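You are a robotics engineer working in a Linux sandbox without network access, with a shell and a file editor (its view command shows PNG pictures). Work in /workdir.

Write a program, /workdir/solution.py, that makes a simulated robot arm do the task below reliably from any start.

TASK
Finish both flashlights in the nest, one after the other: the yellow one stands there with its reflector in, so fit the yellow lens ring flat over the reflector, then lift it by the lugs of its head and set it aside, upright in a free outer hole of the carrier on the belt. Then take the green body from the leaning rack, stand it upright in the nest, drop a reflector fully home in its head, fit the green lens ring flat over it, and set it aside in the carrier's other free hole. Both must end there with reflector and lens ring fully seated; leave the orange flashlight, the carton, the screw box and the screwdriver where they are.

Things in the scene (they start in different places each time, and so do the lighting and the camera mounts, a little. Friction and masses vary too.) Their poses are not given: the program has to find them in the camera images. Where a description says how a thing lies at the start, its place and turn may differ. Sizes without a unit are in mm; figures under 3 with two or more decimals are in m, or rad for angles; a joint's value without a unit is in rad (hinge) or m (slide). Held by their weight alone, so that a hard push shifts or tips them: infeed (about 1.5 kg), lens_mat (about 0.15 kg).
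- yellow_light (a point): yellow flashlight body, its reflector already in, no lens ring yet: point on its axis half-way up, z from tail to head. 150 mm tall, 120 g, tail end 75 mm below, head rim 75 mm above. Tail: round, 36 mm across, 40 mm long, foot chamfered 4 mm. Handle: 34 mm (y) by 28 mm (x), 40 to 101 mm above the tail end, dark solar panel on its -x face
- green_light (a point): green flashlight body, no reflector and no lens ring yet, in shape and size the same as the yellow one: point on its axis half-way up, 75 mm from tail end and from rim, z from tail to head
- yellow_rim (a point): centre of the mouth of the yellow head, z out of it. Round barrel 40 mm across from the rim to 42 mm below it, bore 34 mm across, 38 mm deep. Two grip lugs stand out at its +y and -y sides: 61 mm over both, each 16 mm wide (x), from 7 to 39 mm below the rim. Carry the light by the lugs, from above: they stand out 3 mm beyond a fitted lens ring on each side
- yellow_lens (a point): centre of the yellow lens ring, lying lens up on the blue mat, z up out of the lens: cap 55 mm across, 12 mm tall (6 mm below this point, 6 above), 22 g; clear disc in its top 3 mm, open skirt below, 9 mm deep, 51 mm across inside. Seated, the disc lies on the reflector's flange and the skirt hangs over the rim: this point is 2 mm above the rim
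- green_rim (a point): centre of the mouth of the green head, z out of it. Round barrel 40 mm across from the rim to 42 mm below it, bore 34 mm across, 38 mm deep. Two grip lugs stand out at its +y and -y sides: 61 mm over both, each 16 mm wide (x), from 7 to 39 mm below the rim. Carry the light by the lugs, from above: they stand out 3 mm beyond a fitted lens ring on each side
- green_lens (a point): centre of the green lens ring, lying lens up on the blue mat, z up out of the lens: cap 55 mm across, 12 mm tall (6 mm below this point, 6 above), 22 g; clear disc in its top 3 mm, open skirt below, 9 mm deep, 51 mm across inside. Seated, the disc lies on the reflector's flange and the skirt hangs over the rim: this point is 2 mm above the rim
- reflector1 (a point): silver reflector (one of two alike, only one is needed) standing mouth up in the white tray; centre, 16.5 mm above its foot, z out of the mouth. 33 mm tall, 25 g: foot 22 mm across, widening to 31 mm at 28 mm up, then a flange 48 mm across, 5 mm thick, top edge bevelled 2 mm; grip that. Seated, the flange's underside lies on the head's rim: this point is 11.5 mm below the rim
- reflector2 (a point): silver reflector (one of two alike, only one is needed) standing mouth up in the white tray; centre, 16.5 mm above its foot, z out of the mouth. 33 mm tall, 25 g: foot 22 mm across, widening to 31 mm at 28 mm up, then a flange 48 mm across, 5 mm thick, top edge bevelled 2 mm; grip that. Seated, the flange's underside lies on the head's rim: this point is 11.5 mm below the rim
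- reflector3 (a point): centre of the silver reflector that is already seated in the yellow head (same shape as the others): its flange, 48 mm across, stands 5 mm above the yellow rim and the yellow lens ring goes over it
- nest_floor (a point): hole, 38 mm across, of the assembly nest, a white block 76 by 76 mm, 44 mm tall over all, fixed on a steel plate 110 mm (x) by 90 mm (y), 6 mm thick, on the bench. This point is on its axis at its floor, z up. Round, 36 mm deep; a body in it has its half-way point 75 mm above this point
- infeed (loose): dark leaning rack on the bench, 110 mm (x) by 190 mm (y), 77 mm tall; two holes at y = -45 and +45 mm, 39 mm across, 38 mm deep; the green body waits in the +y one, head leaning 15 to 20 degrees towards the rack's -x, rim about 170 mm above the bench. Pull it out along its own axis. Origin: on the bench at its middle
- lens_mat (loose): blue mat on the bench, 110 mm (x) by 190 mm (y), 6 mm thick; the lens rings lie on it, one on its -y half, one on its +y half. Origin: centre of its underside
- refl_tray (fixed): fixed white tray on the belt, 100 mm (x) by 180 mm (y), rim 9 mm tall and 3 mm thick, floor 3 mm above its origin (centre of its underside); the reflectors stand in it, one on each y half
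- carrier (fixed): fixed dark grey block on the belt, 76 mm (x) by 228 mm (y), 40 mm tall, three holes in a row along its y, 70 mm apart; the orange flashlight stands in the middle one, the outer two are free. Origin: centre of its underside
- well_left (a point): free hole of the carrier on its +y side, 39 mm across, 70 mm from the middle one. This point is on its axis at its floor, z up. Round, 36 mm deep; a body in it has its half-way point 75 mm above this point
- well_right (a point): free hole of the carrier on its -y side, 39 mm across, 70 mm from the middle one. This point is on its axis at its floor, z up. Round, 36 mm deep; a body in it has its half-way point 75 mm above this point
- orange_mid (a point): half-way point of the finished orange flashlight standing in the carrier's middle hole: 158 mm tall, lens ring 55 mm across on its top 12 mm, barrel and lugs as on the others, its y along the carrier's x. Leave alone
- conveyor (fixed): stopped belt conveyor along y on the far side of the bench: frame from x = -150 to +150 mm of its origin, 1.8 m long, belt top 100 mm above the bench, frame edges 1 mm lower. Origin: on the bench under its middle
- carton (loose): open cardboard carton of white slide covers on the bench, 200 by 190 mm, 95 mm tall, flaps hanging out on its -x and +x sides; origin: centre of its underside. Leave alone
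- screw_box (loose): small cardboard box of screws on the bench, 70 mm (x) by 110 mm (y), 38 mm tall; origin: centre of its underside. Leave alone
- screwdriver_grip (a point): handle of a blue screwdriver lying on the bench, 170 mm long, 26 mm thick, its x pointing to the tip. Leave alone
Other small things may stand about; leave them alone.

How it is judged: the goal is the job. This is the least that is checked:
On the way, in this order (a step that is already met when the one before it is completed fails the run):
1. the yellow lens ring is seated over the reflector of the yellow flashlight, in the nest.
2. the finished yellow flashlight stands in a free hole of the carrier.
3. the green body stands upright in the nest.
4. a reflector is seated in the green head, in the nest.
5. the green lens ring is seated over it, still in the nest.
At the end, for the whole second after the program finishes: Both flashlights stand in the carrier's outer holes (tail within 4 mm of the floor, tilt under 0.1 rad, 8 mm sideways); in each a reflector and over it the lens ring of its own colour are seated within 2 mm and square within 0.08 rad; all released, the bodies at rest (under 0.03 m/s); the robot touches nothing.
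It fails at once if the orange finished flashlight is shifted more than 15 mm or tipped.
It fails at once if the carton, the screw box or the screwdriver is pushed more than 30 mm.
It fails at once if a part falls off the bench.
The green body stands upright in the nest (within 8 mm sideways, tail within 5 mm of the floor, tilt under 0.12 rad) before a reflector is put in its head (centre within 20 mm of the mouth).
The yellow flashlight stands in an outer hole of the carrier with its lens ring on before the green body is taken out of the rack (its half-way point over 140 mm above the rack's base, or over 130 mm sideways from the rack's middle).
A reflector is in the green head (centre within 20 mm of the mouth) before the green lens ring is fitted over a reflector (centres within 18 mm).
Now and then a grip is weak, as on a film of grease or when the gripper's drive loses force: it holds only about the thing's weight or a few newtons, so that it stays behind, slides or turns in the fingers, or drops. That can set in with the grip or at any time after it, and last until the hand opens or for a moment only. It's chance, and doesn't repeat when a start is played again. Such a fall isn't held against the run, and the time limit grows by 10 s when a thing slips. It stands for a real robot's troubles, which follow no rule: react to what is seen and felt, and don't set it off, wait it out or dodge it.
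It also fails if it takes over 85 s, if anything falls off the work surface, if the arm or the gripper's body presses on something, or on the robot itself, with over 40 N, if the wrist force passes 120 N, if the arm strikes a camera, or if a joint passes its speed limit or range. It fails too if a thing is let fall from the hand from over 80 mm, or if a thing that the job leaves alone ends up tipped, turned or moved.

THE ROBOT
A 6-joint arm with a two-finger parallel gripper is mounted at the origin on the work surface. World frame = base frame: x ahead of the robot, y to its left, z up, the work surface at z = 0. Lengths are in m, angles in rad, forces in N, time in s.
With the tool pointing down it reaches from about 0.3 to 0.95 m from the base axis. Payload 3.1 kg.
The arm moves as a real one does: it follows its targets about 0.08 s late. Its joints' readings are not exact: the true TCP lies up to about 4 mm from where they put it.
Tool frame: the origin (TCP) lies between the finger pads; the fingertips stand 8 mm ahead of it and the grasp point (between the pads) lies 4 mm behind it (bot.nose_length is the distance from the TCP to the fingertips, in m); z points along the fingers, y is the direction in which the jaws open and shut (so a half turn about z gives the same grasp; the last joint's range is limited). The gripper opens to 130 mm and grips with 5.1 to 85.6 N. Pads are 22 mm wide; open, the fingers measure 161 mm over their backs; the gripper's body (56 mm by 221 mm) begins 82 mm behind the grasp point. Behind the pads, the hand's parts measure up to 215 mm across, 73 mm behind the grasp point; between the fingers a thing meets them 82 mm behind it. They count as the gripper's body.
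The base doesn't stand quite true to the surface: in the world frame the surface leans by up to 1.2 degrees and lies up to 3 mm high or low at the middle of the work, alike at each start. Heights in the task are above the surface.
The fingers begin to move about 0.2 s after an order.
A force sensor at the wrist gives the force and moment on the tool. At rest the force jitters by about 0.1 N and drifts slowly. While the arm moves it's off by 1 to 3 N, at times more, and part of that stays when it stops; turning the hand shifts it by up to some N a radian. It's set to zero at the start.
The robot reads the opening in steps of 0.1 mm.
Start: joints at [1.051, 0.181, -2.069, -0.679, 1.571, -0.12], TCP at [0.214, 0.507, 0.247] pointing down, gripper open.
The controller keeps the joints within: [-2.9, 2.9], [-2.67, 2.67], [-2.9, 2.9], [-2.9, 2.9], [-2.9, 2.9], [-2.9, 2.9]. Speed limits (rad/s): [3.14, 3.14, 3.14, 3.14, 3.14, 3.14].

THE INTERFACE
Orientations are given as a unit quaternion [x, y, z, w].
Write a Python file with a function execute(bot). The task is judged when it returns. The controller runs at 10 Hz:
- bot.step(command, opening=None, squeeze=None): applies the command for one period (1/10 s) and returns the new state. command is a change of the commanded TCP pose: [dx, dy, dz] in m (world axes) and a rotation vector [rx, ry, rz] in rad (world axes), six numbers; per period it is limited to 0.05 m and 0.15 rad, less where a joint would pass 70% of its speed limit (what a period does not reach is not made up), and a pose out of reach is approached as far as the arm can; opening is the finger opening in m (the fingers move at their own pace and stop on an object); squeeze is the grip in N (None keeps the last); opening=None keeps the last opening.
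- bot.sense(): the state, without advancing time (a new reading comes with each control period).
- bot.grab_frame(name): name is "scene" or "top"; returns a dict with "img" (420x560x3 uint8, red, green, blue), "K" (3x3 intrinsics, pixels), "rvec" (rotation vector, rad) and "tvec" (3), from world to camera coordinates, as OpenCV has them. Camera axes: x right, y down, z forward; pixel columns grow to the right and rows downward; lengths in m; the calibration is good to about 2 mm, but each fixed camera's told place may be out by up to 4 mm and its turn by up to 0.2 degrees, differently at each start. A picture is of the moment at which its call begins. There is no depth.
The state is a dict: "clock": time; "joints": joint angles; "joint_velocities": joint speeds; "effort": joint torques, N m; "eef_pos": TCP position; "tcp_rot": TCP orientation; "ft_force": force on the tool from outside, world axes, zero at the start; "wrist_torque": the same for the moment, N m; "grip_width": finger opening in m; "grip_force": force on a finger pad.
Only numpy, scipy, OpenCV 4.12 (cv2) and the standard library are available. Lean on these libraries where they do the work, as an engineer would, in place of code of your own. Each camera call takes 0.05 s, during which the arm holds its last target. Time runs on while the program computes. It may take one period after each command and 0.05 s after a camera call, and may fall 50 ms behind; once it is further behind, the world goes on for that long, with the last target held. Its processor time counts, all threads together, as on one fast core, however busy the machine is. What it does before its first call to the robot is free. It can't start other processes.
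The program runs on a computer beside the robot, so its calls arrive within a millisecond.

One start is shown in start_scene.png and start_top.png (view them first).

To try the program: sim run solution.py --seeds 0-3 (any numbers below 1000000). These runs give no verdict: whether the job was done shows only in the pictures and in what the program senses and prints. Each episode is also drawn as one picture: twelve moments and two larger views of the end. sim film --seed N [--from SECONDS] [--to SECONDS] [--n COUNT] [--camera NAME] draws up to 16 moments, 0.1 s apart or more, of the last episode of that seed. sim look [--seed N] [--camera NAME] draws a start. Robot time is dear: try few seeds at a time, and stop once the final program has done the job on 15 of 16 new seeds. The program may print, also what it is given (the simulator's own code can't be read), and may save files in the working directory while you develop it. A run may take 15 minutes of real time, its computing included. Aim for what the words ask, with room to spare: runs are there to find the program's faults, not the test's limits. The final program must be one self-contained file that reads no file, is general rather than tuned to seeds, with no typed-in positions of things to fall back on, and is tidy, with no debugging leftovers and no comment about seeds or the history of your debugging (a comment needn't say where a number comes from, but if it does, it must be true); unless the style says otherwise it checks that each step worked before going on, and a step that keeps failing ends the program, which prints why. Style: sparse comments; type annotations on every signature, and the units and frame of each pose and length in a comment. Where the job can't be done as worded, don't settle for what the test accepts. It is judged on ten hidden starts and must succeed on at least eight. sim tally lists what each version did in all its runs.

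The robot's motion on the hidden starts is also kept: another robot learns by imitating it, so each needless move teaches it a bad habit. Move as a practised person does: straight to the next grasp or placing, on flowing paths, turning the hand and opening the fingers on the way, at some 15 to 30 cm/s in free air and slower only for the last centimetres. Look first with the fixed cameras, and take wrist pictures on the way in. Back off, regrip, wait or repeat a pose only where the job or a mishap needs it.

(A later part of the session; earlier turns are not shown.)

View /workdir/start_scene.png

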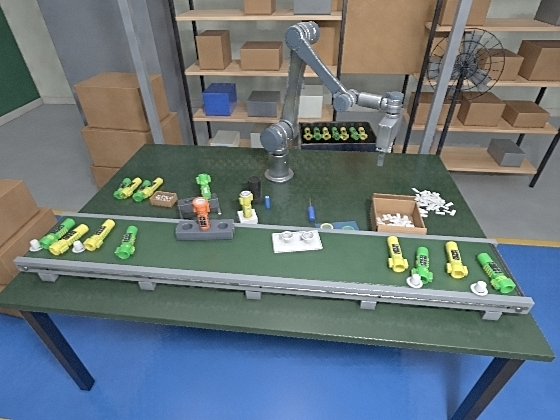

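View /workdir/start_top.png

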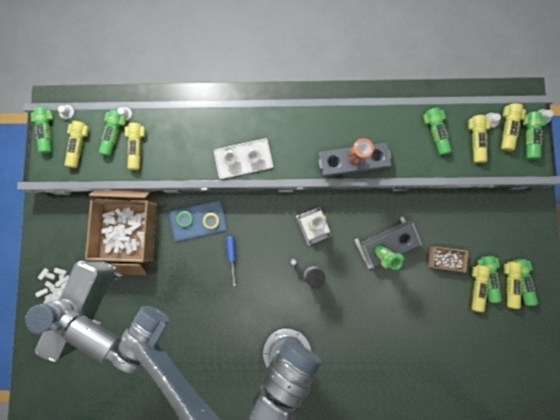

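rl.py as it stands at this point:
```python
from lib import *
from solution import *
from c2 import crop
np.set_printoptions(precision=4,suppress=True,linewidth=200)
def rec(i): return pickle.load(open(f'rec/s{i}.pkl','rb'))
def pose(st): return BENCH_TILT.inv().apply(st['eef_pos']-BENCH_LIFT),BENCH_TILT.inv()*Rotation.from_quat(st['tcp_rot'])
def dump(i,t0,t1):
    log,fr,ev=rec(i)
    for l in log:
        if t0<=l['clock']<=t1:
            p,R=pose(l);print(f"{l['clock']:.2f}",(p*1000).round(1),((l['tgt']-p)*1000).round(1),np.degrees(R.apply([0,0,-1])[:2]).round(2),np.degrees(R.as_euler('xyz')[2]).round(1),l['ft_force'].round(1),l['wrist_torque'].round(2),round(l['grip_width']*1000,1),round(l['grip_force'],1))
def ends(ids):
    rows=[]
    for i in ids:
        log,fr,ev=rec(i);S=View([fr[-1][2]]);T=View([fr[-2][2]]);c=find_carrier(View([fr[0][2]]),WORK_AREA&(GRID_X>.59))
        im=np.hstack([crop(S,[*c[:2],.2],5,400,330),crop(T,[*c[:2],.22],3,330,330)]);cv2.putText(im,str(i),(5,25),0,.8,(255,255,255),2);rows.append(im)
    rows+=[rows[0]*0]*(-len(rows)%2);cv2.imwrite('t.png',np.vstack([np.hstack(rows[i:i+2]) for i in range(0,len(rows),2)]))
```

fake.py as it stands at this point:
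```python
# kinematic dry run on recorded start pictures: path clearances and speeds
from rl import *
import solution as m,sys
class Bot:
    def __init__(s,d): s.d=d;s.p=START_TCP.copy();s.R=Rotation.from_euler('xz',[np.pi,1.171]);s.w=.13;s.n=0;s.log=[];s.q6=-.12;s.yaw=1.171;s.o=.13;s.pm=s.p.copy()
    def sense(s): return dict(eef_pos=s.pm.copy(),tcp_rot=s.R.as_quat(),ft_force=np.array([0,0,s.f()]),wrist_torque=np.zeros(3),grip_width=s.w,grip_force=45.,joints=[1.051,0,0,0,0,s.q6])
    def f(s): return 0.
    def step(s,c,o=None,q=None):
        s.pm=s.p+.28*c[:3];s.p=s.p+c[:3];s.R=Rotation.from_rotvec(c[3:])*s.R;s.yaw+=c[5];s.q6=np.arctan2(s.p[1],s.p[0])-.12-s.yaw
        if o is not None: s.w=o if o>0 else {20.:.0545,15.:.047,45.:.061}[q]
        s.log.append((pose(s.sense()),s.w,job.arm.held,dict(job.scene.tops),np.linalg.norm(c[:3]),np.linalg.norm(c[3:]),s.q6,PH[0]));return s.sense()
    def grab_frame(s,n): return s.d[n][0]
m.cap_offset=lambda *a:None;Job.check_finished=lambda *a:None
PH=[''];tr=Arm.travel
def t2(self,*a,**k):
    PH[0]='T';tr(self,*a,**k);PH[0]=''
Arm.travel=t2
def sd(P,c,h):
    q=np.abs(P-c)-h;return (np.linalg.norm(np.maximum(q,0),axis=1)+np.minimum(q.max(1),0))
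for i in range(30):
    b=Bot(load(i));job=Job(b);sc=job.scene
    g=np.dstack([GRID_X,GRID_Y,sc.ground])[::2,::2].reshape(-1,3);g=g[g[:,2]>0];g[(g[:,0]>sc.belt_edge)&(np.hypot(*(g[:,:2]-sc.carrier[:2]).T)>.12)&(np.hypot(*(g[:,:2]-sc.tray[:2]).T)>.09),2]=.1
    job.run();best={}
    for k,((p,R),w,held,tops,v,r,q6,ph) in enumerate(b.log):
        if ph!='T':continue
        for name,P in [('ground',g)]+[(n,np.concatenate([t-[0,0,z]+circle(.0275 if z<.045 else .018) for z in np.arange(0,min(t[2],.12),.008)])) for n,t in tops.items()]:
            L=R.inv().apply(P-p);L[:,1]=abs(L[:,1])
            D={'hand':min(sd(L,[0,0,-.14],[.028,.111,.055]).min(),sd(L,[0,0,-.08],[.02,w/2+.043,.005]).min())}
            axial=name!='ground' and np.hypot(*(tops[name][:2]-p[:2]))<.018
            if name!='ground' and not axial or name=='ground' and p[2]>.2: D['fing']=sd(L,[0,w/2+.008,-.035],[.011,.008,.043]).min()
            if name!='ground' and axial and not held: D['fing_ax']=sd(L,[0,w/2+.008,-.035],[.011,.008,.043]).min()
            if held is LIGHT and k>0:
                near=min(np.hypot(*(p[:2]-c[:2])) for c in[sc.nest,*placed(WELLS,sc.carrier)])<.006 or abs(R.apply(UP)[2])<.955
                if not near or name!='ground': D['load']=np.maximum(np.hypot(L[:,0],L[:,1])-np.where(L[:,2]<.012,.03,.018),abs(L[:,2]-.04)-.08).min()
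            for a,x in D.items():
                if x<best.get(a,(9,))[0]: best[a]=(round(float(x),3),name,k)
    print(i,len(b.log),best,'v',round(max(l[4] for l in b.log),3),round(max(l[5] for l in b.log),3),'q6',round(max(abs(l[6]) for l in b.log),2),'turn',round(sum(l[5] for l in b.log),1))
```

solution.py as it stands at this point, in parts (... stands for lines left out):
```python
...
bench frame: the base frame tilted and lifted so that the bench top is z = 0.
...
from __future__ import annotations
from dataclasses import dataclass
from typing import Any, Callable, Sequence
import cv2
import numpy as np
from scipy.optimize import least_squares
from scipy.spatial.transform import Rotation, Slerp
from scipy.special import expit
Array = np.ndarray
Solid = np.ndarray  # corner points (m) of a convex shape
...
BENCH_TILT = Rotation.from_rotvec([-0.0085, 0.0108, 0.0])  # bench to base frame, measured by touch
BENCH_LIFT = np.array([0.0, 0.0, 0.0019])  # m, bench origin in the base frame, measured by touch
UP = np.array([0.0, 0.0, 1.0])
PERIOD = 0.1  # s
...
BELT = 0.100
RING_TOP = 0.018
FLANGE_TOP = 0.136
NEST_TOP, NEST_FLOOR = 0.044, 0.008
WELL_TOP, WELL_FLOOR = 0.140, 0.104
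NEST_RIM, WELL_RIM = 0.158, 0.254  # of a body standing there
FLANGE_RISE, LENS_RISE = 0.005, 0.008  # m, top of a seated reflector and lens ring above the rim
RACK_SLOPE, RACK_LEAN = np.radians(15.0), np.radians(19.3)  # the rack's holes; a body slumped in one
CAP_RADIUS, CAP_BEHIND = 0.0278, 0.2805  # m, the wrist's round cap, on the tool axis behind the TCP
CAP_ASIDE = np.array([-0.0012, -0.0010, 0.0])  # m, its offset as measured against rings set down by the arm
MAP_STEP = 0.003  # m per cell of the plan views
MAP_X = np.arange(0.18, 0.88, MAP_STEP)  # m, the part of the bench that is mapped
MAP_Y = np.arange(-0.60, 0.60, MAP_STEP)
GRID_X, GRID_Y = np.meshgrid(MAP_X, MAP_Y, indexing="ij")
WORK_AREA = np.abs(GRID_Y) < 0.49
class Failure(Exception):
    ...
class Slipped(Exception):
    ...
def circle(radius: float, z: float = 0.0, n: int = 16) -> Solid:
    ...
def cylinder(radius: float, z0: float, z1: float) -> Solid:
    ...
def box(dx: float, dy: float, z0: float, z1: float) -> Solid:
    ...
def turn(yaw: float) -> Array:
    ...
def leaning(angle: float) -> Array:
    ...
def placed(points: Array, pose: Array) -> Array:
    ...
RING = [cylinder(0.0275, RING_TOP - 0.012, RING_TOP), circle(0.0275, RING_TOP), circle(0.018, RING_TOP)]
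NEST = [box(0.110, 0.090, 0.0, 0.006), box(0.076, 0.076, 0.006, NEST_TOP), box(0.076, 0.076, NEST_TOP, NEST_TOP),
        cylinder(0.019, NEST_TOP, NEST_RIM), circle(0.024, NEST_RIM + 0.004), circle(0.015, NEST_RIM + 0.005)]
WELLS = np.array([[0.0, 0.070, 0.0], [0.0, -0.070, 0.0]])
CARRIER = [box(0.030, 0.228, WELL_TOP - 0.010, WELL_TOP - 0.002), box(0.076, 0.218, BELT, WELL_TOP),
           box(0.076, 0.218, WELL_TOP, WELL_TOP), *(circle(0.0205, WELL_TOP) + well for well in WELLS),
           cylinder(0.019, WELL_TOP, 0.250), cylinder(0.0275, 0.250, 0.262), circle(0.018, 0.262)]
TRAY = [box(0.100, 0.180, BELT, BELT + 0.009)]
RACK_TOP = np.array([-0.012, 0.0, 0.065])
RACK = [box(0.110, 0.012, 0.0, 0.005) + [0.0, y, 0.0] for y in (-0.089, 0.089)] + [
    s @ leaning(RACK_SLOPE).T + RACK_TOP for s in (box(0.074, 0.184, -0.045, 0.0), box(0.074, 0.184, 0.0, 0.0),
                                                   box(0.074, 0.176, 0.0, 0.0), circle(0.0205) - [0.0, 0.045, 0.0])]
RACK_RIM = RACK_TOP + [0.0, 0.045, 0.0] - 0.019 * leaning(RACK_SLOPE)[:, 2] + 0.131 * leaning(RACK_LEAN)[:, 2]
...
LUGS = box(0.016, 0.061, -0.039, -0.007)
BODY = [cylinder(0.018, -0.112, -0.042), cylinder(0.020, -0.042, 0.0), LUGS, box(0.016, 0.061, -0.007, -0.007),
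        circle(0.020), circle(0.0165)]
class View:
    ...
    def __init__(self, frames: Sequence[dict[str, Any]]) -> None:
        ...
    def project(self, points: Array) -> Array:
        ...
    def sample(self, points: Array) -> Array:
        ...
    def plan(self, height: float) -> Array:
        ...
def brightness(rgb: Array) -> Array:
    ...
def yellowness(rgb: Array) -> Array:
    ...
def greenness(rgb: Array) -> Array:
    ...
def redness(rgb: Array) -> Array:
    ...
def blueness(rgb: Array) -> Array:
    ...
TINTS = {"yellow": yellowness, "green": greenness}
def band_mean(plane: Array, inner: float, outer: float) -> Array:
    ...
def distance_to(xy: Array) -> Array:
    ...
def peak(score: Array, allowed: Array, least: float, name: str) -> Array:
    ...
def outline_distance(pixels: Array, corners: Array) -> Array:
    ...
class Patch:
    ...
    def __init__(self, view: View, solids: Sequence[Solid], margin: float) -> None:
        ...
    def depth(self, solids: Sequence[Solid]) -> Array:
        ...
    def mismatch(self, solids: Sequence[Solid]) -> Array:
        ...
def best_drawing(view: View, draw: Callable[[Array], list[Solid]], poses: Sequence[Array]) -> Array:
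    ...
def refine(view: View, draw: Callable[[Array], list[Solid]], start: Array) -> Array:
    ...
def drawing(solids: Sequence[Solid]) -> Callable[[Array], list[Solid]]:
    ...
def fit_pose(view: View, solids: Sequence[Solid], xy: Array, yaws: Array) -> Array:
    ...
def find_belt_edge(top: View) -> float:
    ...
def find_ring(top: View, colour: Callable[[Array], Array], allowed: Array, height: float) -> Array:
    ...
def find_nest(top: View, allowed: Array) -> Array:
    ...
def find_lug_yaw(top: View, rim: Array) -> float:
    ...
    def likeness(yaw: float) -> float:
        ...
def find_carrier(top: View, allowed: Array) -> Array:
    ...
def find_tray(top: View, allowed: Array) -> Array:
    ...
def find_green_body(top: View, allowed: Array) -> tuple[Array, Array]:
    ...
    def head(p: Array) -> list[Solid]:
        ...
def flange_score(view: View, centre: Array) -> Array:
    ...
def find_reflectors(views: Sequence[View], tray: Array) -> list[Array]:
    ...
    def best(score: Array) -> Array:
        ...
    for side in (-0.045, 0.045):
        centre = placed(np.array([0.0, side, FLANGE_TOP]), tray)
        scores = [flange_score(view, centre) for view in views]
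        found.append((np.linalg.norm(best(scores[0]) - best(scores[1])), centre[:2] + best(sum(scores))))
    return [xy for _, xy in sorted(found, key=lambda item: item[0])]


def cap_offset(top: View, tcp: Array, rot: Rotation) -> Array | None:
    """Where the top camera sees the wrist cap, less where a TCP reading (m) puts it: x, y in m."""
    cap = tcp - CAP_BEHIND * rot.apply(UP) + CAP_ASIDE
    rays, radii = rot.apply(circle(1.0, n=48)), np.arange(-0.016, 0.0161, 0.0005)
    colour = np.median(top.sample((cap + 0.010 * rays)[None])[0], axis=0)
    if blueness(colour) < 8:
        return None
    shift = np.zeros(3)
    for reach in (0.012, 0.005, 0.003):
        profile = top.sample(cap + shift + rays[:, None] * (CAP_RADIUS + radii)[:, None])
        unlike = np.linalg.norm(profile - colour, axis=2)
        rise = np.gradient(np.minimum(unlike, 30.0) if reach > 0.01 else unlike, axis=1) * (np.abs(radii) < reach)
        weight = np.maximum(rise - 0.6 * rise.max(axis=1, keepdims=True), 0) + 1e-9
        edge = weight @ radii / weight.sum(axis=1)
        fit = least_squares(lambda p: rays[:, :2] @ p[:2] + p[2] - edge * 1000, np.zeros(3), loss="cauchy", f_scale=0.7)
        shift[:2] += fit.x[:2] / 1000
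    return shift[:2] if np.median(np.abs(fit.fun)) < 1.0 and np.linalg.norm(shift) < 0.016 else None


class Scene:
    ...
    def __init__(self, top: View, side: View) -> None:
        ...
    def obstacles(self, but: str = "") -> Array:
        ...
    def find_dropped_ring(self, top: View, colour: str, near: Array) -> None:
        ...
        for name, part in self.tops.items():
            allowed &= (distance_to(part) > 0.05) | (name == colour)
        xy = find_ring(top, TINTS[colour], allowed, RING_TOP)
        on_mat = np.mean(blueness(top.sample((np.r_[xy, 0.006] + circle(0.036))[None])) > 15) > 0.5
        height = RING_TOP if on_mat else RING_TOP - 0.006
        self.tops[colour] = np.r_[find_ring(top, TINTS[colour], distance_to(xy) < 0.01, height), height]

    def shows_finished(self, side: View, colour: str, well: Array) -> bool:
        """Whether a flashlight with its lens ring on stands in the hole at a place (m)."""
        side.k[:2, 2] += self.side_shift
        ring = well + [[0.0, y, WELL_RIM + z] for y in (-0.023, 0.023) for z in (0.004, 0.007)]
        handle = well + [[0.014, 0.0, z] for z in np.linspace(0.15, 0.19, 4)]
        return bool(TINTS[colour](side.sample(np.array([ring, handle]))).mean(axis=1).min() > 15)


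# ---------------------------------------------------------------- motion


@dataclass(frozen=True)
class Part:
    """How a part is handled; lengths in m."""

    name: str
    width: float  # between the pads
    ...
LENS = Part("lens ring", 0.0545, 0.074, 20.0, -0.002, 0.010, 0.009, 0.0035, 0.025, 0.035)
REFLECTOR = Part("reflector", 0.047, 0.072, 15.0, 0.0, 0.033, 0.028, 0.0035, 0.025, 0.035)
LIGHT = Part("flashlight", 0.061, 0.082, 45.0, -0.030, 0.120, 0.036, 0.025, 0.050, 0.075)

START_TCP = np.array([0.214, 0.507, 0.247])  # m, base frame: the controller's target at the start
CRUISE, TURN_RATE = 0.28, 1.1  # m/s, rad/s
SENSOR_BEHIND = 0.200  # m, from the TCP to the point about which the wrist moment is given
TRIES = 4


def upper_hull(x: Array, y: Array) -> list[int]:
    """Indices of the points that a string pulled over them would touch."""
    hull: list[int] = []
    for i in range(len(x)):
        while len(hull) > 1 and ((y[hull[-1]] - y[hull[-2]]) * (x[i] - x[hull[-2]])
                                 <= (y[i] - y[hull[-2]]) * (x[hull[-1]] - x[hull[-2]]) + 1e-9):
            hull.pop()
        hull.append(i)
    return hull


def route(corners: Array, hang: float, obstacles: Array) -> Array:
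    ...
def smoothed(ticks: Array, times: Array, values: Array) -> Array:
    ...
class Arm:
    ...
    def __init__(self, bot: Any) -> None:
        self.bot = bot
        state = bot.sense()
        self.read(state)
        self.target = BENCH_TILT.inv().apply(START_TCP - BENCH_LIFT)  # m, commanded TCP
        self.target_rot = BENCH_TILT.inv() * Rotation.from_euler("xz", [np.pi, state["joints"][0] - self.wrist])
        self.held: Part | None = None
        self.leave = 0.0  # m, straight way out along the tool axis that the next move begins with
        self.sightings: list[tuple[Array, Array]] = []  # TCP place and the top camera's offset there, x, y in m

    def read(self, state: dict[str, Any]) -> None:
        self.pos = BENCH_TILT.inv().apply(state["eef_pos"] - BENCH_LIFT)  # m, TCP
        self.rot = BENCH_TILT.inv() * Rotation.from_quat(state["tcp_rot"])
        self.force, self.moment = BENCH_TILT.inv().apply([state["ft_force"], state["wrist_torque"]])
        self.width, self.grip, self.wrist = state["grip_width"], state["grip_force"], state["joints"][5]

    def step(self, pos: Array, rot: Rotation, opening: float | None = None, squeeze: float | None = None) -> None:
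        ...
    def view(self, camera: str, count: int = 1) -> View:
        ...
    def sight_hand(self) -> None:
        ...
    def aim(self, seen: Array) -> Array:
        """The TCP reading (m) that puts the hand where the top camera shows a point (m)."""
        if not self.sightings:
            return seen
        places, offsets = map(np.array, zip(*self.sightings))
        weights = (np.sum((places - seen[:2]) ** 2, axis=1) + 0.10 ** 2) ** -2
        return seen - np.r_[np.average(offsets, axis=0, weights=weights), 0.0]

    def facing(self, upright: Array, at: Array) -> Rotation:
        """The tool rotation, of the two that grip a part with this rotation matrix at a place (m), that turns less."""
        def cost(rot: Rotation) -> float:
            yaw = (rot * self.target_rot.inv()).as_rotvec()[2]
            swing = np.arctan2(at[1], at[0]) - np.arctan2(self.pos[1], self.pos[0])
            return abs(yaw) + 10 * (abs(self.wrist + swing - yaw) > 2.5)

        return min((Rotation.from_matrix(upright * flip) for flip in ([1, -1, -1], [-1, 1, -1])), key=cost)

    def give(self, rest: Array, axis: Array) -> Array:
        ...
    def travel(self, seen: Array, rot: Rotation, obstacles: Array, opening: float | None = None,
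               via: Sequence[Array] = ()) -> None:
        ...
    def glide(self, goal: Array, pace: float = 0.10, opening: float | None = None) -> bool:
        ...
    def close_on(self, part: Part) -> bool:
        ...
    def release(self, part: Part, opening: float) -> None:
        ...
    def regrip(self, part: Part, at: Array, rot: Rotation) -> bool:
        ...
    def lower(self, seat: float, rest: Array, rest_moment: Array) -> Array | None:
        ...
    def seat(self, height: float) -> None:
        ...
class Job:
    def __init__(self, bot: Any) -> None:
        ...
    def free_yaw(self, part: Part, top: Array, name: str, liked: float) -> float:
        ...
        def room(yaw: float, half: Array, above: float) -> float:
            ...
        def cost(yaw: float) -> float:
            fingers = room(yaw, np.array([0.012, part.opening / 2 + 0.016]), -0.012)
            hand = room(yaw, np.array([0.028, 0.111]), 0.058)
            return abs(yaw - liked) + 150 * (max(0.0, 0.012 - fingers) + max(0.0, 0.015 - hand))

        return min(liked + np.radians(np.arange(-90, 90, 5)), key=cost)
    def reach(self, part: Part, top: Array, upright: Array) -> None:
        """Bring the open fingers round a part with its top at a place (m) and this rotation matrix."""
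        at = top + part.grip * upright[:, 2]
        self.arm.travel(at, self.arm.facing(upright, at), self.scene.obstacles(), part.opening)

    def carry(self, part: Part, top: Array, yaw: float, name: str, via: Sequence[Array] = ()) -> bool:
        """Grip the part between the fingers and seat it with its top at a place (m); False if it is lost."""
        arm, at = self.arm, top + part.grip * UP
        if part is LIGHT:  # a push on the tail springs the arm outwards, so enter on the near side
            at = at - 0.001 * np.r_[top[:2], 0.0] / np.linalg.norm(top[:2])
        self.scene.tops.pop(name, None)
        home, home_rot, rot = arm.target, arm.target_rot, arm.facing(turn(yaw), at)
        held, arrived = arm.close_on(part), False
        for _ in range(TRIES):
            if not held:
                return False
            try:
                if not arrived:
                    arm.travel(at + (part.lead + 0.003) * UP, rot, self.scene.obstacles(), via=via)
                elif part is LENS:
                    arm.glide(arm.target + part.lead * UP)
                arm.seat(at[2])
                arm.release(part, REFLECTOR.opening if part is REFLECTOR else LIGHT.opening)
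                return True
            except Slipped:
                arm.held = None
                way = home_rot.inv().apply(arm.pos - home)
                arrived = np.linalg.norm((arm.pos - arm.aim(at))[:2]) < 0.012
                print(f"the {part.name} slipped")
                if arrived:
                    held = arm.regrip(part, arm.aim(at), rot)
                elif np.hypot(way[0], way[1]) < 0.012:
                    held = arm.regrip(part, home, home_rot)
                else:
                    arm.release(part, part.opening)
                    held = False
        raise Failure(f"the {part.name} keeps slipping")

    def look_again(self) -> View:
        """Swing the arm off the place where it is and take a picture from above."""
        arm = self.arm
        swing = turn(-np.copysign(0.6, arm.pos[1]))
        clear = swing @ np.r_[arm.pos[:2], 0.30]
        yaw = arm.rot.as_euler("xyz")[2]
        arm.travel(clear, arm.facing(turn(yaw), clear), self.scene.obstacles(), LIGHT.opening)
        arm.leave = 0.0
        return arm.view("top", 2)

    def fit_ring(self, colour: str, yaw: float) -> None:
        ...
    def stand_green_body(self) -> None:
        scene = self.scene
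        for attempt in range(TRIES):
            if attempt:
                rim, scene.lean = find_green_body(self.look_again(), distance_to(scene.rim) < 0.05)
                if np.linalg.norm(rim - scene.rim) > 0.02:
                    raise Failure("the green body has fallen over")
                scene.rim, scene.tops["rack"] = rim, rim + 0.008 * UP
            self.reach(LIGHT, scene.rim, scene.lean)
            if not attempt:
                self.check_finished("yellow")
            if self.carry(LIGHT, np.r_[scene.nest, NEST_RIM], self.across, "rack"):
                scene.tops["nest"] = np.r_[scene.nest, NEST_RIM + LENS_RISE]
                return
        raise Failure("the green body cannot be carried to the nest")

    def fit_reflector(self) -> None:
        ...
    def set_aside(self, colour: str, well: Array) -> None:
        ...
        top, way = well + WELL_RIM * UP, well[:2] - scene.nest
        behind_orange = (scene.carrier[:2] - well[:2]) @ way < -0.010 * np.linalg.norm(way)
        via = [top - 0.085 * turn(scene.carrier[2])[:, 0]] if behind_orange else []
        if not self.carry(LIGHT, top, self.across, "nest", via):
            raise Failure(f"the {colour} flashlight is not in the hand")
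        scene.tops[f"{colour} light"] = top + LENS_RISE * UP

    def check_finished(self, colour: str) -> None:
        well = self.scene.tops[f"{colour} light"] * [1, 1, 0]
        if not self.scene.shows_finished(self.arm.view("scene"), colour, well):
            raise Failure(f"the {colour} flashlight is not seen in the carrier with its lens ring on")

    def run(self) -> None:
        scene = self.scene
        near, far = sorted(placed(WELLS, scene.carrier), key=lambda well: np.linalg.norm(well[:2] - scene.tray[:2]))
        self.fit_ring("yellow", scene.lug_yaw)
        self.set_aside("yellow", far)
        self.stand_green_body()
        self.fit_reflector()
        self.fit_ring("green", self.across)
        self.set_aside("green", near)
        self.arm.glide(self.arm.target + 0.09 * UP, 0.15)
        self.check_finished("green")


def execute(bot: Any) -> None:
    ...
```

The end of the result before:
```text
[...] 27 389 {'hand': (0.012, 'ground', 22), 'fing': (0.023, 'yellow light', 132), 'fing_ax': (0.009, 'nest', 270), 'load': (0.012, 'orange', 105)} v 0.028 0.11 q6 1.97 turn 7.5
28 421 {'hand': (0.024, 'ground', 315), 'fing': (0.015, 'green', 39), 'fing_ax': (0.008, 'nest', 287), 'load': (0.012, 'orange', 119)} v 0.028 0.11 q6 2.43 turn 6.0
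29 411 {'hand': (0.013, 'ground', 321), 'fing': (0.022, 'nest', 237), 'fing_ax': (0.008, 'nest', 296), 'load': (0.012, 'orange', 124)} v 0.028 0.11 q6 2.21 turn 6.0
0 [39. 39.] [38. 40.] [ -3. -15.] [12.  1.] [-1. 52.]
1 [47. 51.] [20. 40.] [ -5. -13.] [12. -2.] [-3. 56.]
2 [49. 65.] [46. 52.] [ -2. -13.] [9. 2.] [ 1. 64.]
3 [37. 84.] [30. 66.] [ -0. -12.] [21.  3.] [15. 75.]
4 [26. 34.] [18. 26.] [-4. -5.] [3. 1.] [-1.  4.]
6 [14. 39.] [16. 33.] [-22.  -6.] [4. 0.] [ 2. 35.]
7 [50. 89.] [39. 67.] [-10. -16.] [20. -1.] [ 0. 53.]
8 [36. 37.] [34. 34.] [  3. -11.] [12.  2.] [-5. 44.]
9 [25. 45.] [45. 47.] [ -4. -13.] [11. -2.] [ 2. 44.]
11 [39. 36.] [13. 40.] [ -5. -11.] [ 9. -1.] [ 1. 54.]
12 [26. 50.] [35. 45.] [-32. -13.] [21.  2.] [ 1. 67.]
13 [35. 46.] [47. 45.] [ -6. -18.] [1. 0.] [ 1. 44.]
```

```bash
cd /workdir; python3 - <<'E'
s=open('solution.py').read()
a=s.index("    def facing(");b=s.index("    def give(")
s=s[:a]+'''    def facing(self, upright: Array) -> Rotation:
        """Of the two tool rotations that grip a part with this rotation matrix, the nearer one within range."""
        options = [Rotation.from_matrix(upright * flip) for flip in ([1, -1, -1], [-1, 1, -1])]
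        return min((rot for rot in options if abs(yaw_of(rot)) <= YAW_RANGE),
                   key=lambda rot: abs(yaw_of(rot) - yaw_of(self.target_rot)))

'''+s[b:]
s=s.replace("def upper_hull(",'''def yaw_of(rot: Rotation) -> float:
    x, y, _ = rot.apply([1.0, 0.0, 0.0])
    return float(np.arctan2(y, x))


def upper_hull(''')
s=s.replace("TRIES = 4","YAW_RANGE = 1.78  # rad either way, keeps the last joint off its limits\nTRIES = 4")
s=s.replace("facing(upright, at)","facing(upright)").replace("facing(turn(yaw), at)","facing(turn(yaw))")
s=s.replace('''        yaw = arm.rot.as_euler("xyz")[2]
        arm.travel(clear, arm.facing(turn(yaw), clear),''','''        arm.travel(clear, arm.facing(turn(yaw_of(arm.rot))),''')
s=s.replace("state[\"joints\"][0] - self.wrist]","joints[0] - joints[5]]").replace("        self.read(state)\n        self.target =","        joints = state[\"joints\"]\n        self.read(state)\n        self.target =")
s=s.replace('self.width, self.grip, self.wrist = state["grip_width"], state["grip_force"], state["joints"][5]','self.width, self.grip = state["grip_width"], state["grip_force"]')
s=s.replace('''            return abs(yaw - liked) + 150 * (max(0.0, 0.012 - fingers) + max(0.0, 0.015 - hand))

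        return min(liked + np.radians(np.arange(-90, 90, 5)), key=cost)''','''            turning = abs(yaw - yaw_of(self.arm.target_rot)) + 1.2 * abs(np.arcsin(np.sin(yaw - liked)))
            return turning + 400 * (max(0.0, 0.010 - fingers) + max(0.0, 0.015 - hand))

        return float(min(np.arange(-1.75, 1.76, 0.05), key=cost))''')
a=s.index("    def shows_finished(");b=s.index("\n\n# ---------------------------------------------------------------- motion")
s=s[:a].rstrip()+"\n"+s[b:]
s=s.replace('''def cap_offset(''','''def shows_ring(view: View, colour: str, top: Array) -> bool:
    """Whether a lens ring of a colour shows round a pale centre with its top at a place (m)."""
    tint = TINTS[colour](view.sample(top + np.array([circle(0.023), circle(0.006)])))
    return bool(np.median(tint[0]) - np.median(tint[1]) > 10)


def cap_offset(''')
a=s.index("    def check_finished(");b=s.index("    def run(")
s=s[:a]+'''    def check_finished(self, colour: str, camera: str) -> None:
        view = self.arm.view(camera)
        if camera == "scene":
            view.k[:2, 2] += self.scene.side_shift
        if not shows_ring(view, colour, self.scene.tops[f"{colour} light"]):
            raise Failure(f"the {colour} flashlight is not seen in the carrier with its lens ring on")

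'''+s[b:]
s=s.replace('check_finished("yellow")','check_finished("yellow", "top")').replace('check_finished("green")','check_finished("green", "scene")')
open('solution.py','w').write(s)
f=open('fake.py').read().replace("best[a]=(round(float(x),3),name,k)","best[a]=(round(float(x),3),name,k)+((p.round(3).tolist(),round(yaw_of(R),2),P[np.argmin(sd(L,[0,0,-.14],[.028,.111,.06]))].round(3).tolist()) if a=='hand' and x<.012 else ())").replace("print(i,len(b.log),best,","print(i,len(b.log),best['hand'],best['fing'],")
open('fake.py','w').write(f)
E
export OMP_NUM_THREADS=1 OPENBLAS_NUM_THREADS=1; python3 fake.py
python3 - <<'E'
from rl import *
for i in (0,1,2,3,4,6,7,8,9,11,12,13):
    log,fr,ev=rec(i);s=Scene(View([f[2] for f in fr[:2]]),View([f[2] for f in fr[2:4]]));near,far=sorted(placed(WELLS,s.carrier),key=lambda w:np.linalg.norm(w[:2]-s.tray[:2]));o=[]
    for c,w,f in(('yellow',far,fr[7]),('green',near,fr[-1]),('yellow',far,fr[0]),('green',near,fr[2]),('yellow',np.r_[s.nest,-.096],fr[0])):
        v=View([f[2]]);v.k[:2,2]+=s.side_shift*(f[0]=='scene')
        t=np.median(TINTS[c](v.sample(w+.262*UP+np.array([circle(0.023), circle(0.006)]))),1);o.append(round(t[0]-t[1]))
    print(i,*o)
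E
```

```text
0 396 (0.029, 'rack', 159) (0.016, 'green', 20) v 0.028 0.11 q6 1.98 turn 5.1
1 377 (0.009, 'ground', 26, [0.431, 0.363, 0.016], 1.55, [0.552, 0.384, 0.1]) (0.022, 'nest', 201) v 0.028 0.109 q6 1.81 turn 5.7
2 396 (0.02, 'ground', 20) (0.02, 'rack', 150) v 0.028 0.11 q6 2.16 turn 5.6
3 409 (0.018, 'ground', 32) (0.012, 'green', 26) v 0.028 0.11 q6 1.89 turn 8.2
4 391 (0.015, 'ground', 292) (0.022, 'yellow light', 129) v 0.028 0.11 q6 2.16 turn 6.4
5 419 (0.018, 'ground', 46) (0.022, 'nest', 240) v 0.028 0.11 q6 2.16 turn 7.7
6 409 (0.02, 'ground', 313) (0.014, 'green', 42) v 0.028 0.11 q6 2.23 turn 5.3
7 392 (0.029, 'rack', 157) (0.022, 'nest', 214) v 0.028 0.11 q6 2.01 turn 6.4
8 411 (0.026, 'ground', 42) (0.022, 'nest', 239) v 0.028 0.11 q6 2.65 turn 7.2
9 397 (0.029, 'rack', 165) (0.021, 'green', 38) v 0.028 0.11 q6 1.66 turn 5.2
10 377 (0.016, 'nest', 35) (0.017, 'green', 21) v 0.028 0.11 q6 2.23 turn 5.8
11 412 (0.029, 'rack', 171) (0.021, 'nest', 226) v 0.028 0.11 q6 2.6 turn 6.3
12 403 (0.016, 'ground', 302) (0.016, 'green', 38) v 0.028 0.11 q6 1.67 turn 5.8
13 404 (0.029, 'rack', 157) (0.013, 'green', 20) v 0.028 0.11 q6 2.27 turn 6.0
14 422 (0.003, 'ground', 324, [0.456, -0.416, 0.016], 0.8, [0.558, -0.474, 0.1]) (0.02, 'green', 39) v 0.028 0.081 q6 2.03 turn 6.0
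15 390 (0.001, 'ground', 288, [0.46, 0.402, 0.016], 1.05, [0.378, 0.474, 0.1]) (0.022, 'nest', 204) v 0.028 0.11 q6 1.8 turn 7.0
16 385 (0.018, 'ground', 296) (0.022, 'nest', 210) v 0.028 0.11 q6 1.97 turn 7.0
17 411 (0.008, 'ground', 26, [0.443, 0.406, 0.016], 0.75, [0.402, 0.504, 0.1]) (0.023, 'yellow light', 135) v 0.028 0.11 q6 1.86 turn 5.4
18 404 (0.029, 'rack', 164) (0.016, 'green', 38) v 0.028 0.11 q6 1.68 turn 5.8
19 410 (0.029, 'rack', 174) (0.015, 'green', 39) v 0.028 0.103 q6 2.34 turn 6.0
20 396 (0.029, 'rack', 158) (0.014, 'green', 39) v 0.028 0.108 q6 2.44 turn 5.0
21 412 (0.017, 'ground', 315) (0.022, 'nest', 234) v 0.028 0.11 q6 2.23 turn 6.9
22 409 (0.016, 'ground', 318) (0.022, 'nest', 232) v 0.028 0.108 q6 2.05 turn 5.3
23 399 (0.017, 'ground', 19) (0.022, 'nest', 217) v 0.028 0.11 q6 1.91 turn 5.6
24 387 (0.009, 'ground', 293, [0.475, 0.303, 0.016], -0.45, [0.558, 0.39, 0.1]) (0.009, 'green', 26) v 0.028 0.11 q6 2.0 turn 7.4
25 400 (0.019, 'ground', 35) (0.009, 'green', 29) v 0.028 0.11 q6 1.92 turn 8.4
26 382 (0.02, 'ground', 29) (0.022, 'nest', 213) v 0.028 0.11 q6 1.76 turn 6.4
27 386 (0.011, 'ground', 22, [0.441, 0.396, 0.016], 1.55, [0.564, 0.42, 0.1]) (0.023, 'yellow light', 129) v 0.028 0.11 q6 1.97 turn 6.5
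28 421 (0.024, 'ground', 322) (0.016, 'green', 42) v 0.028 0.11 q6 2.44 turn 6.0
29 411 (0.013, 'ground', 320) (0.022, 'nest', 237) v 0.028 0.11 q6 2.22 turn 6.0
0 51 26 3 0 3
1 51 17 3 -1 0
2 49 30 3 23 1
3 47 24 1 5 6
4 41 12 0 -1 0
6 49 9 5 0 4
7 42 27 0 0 -1
8 51 16 5 -1 4
9 9 28 3 14 0
11 52 17 2 -10 2
12 44 28 2 0 -1
13 39 33 4 1 -2
```

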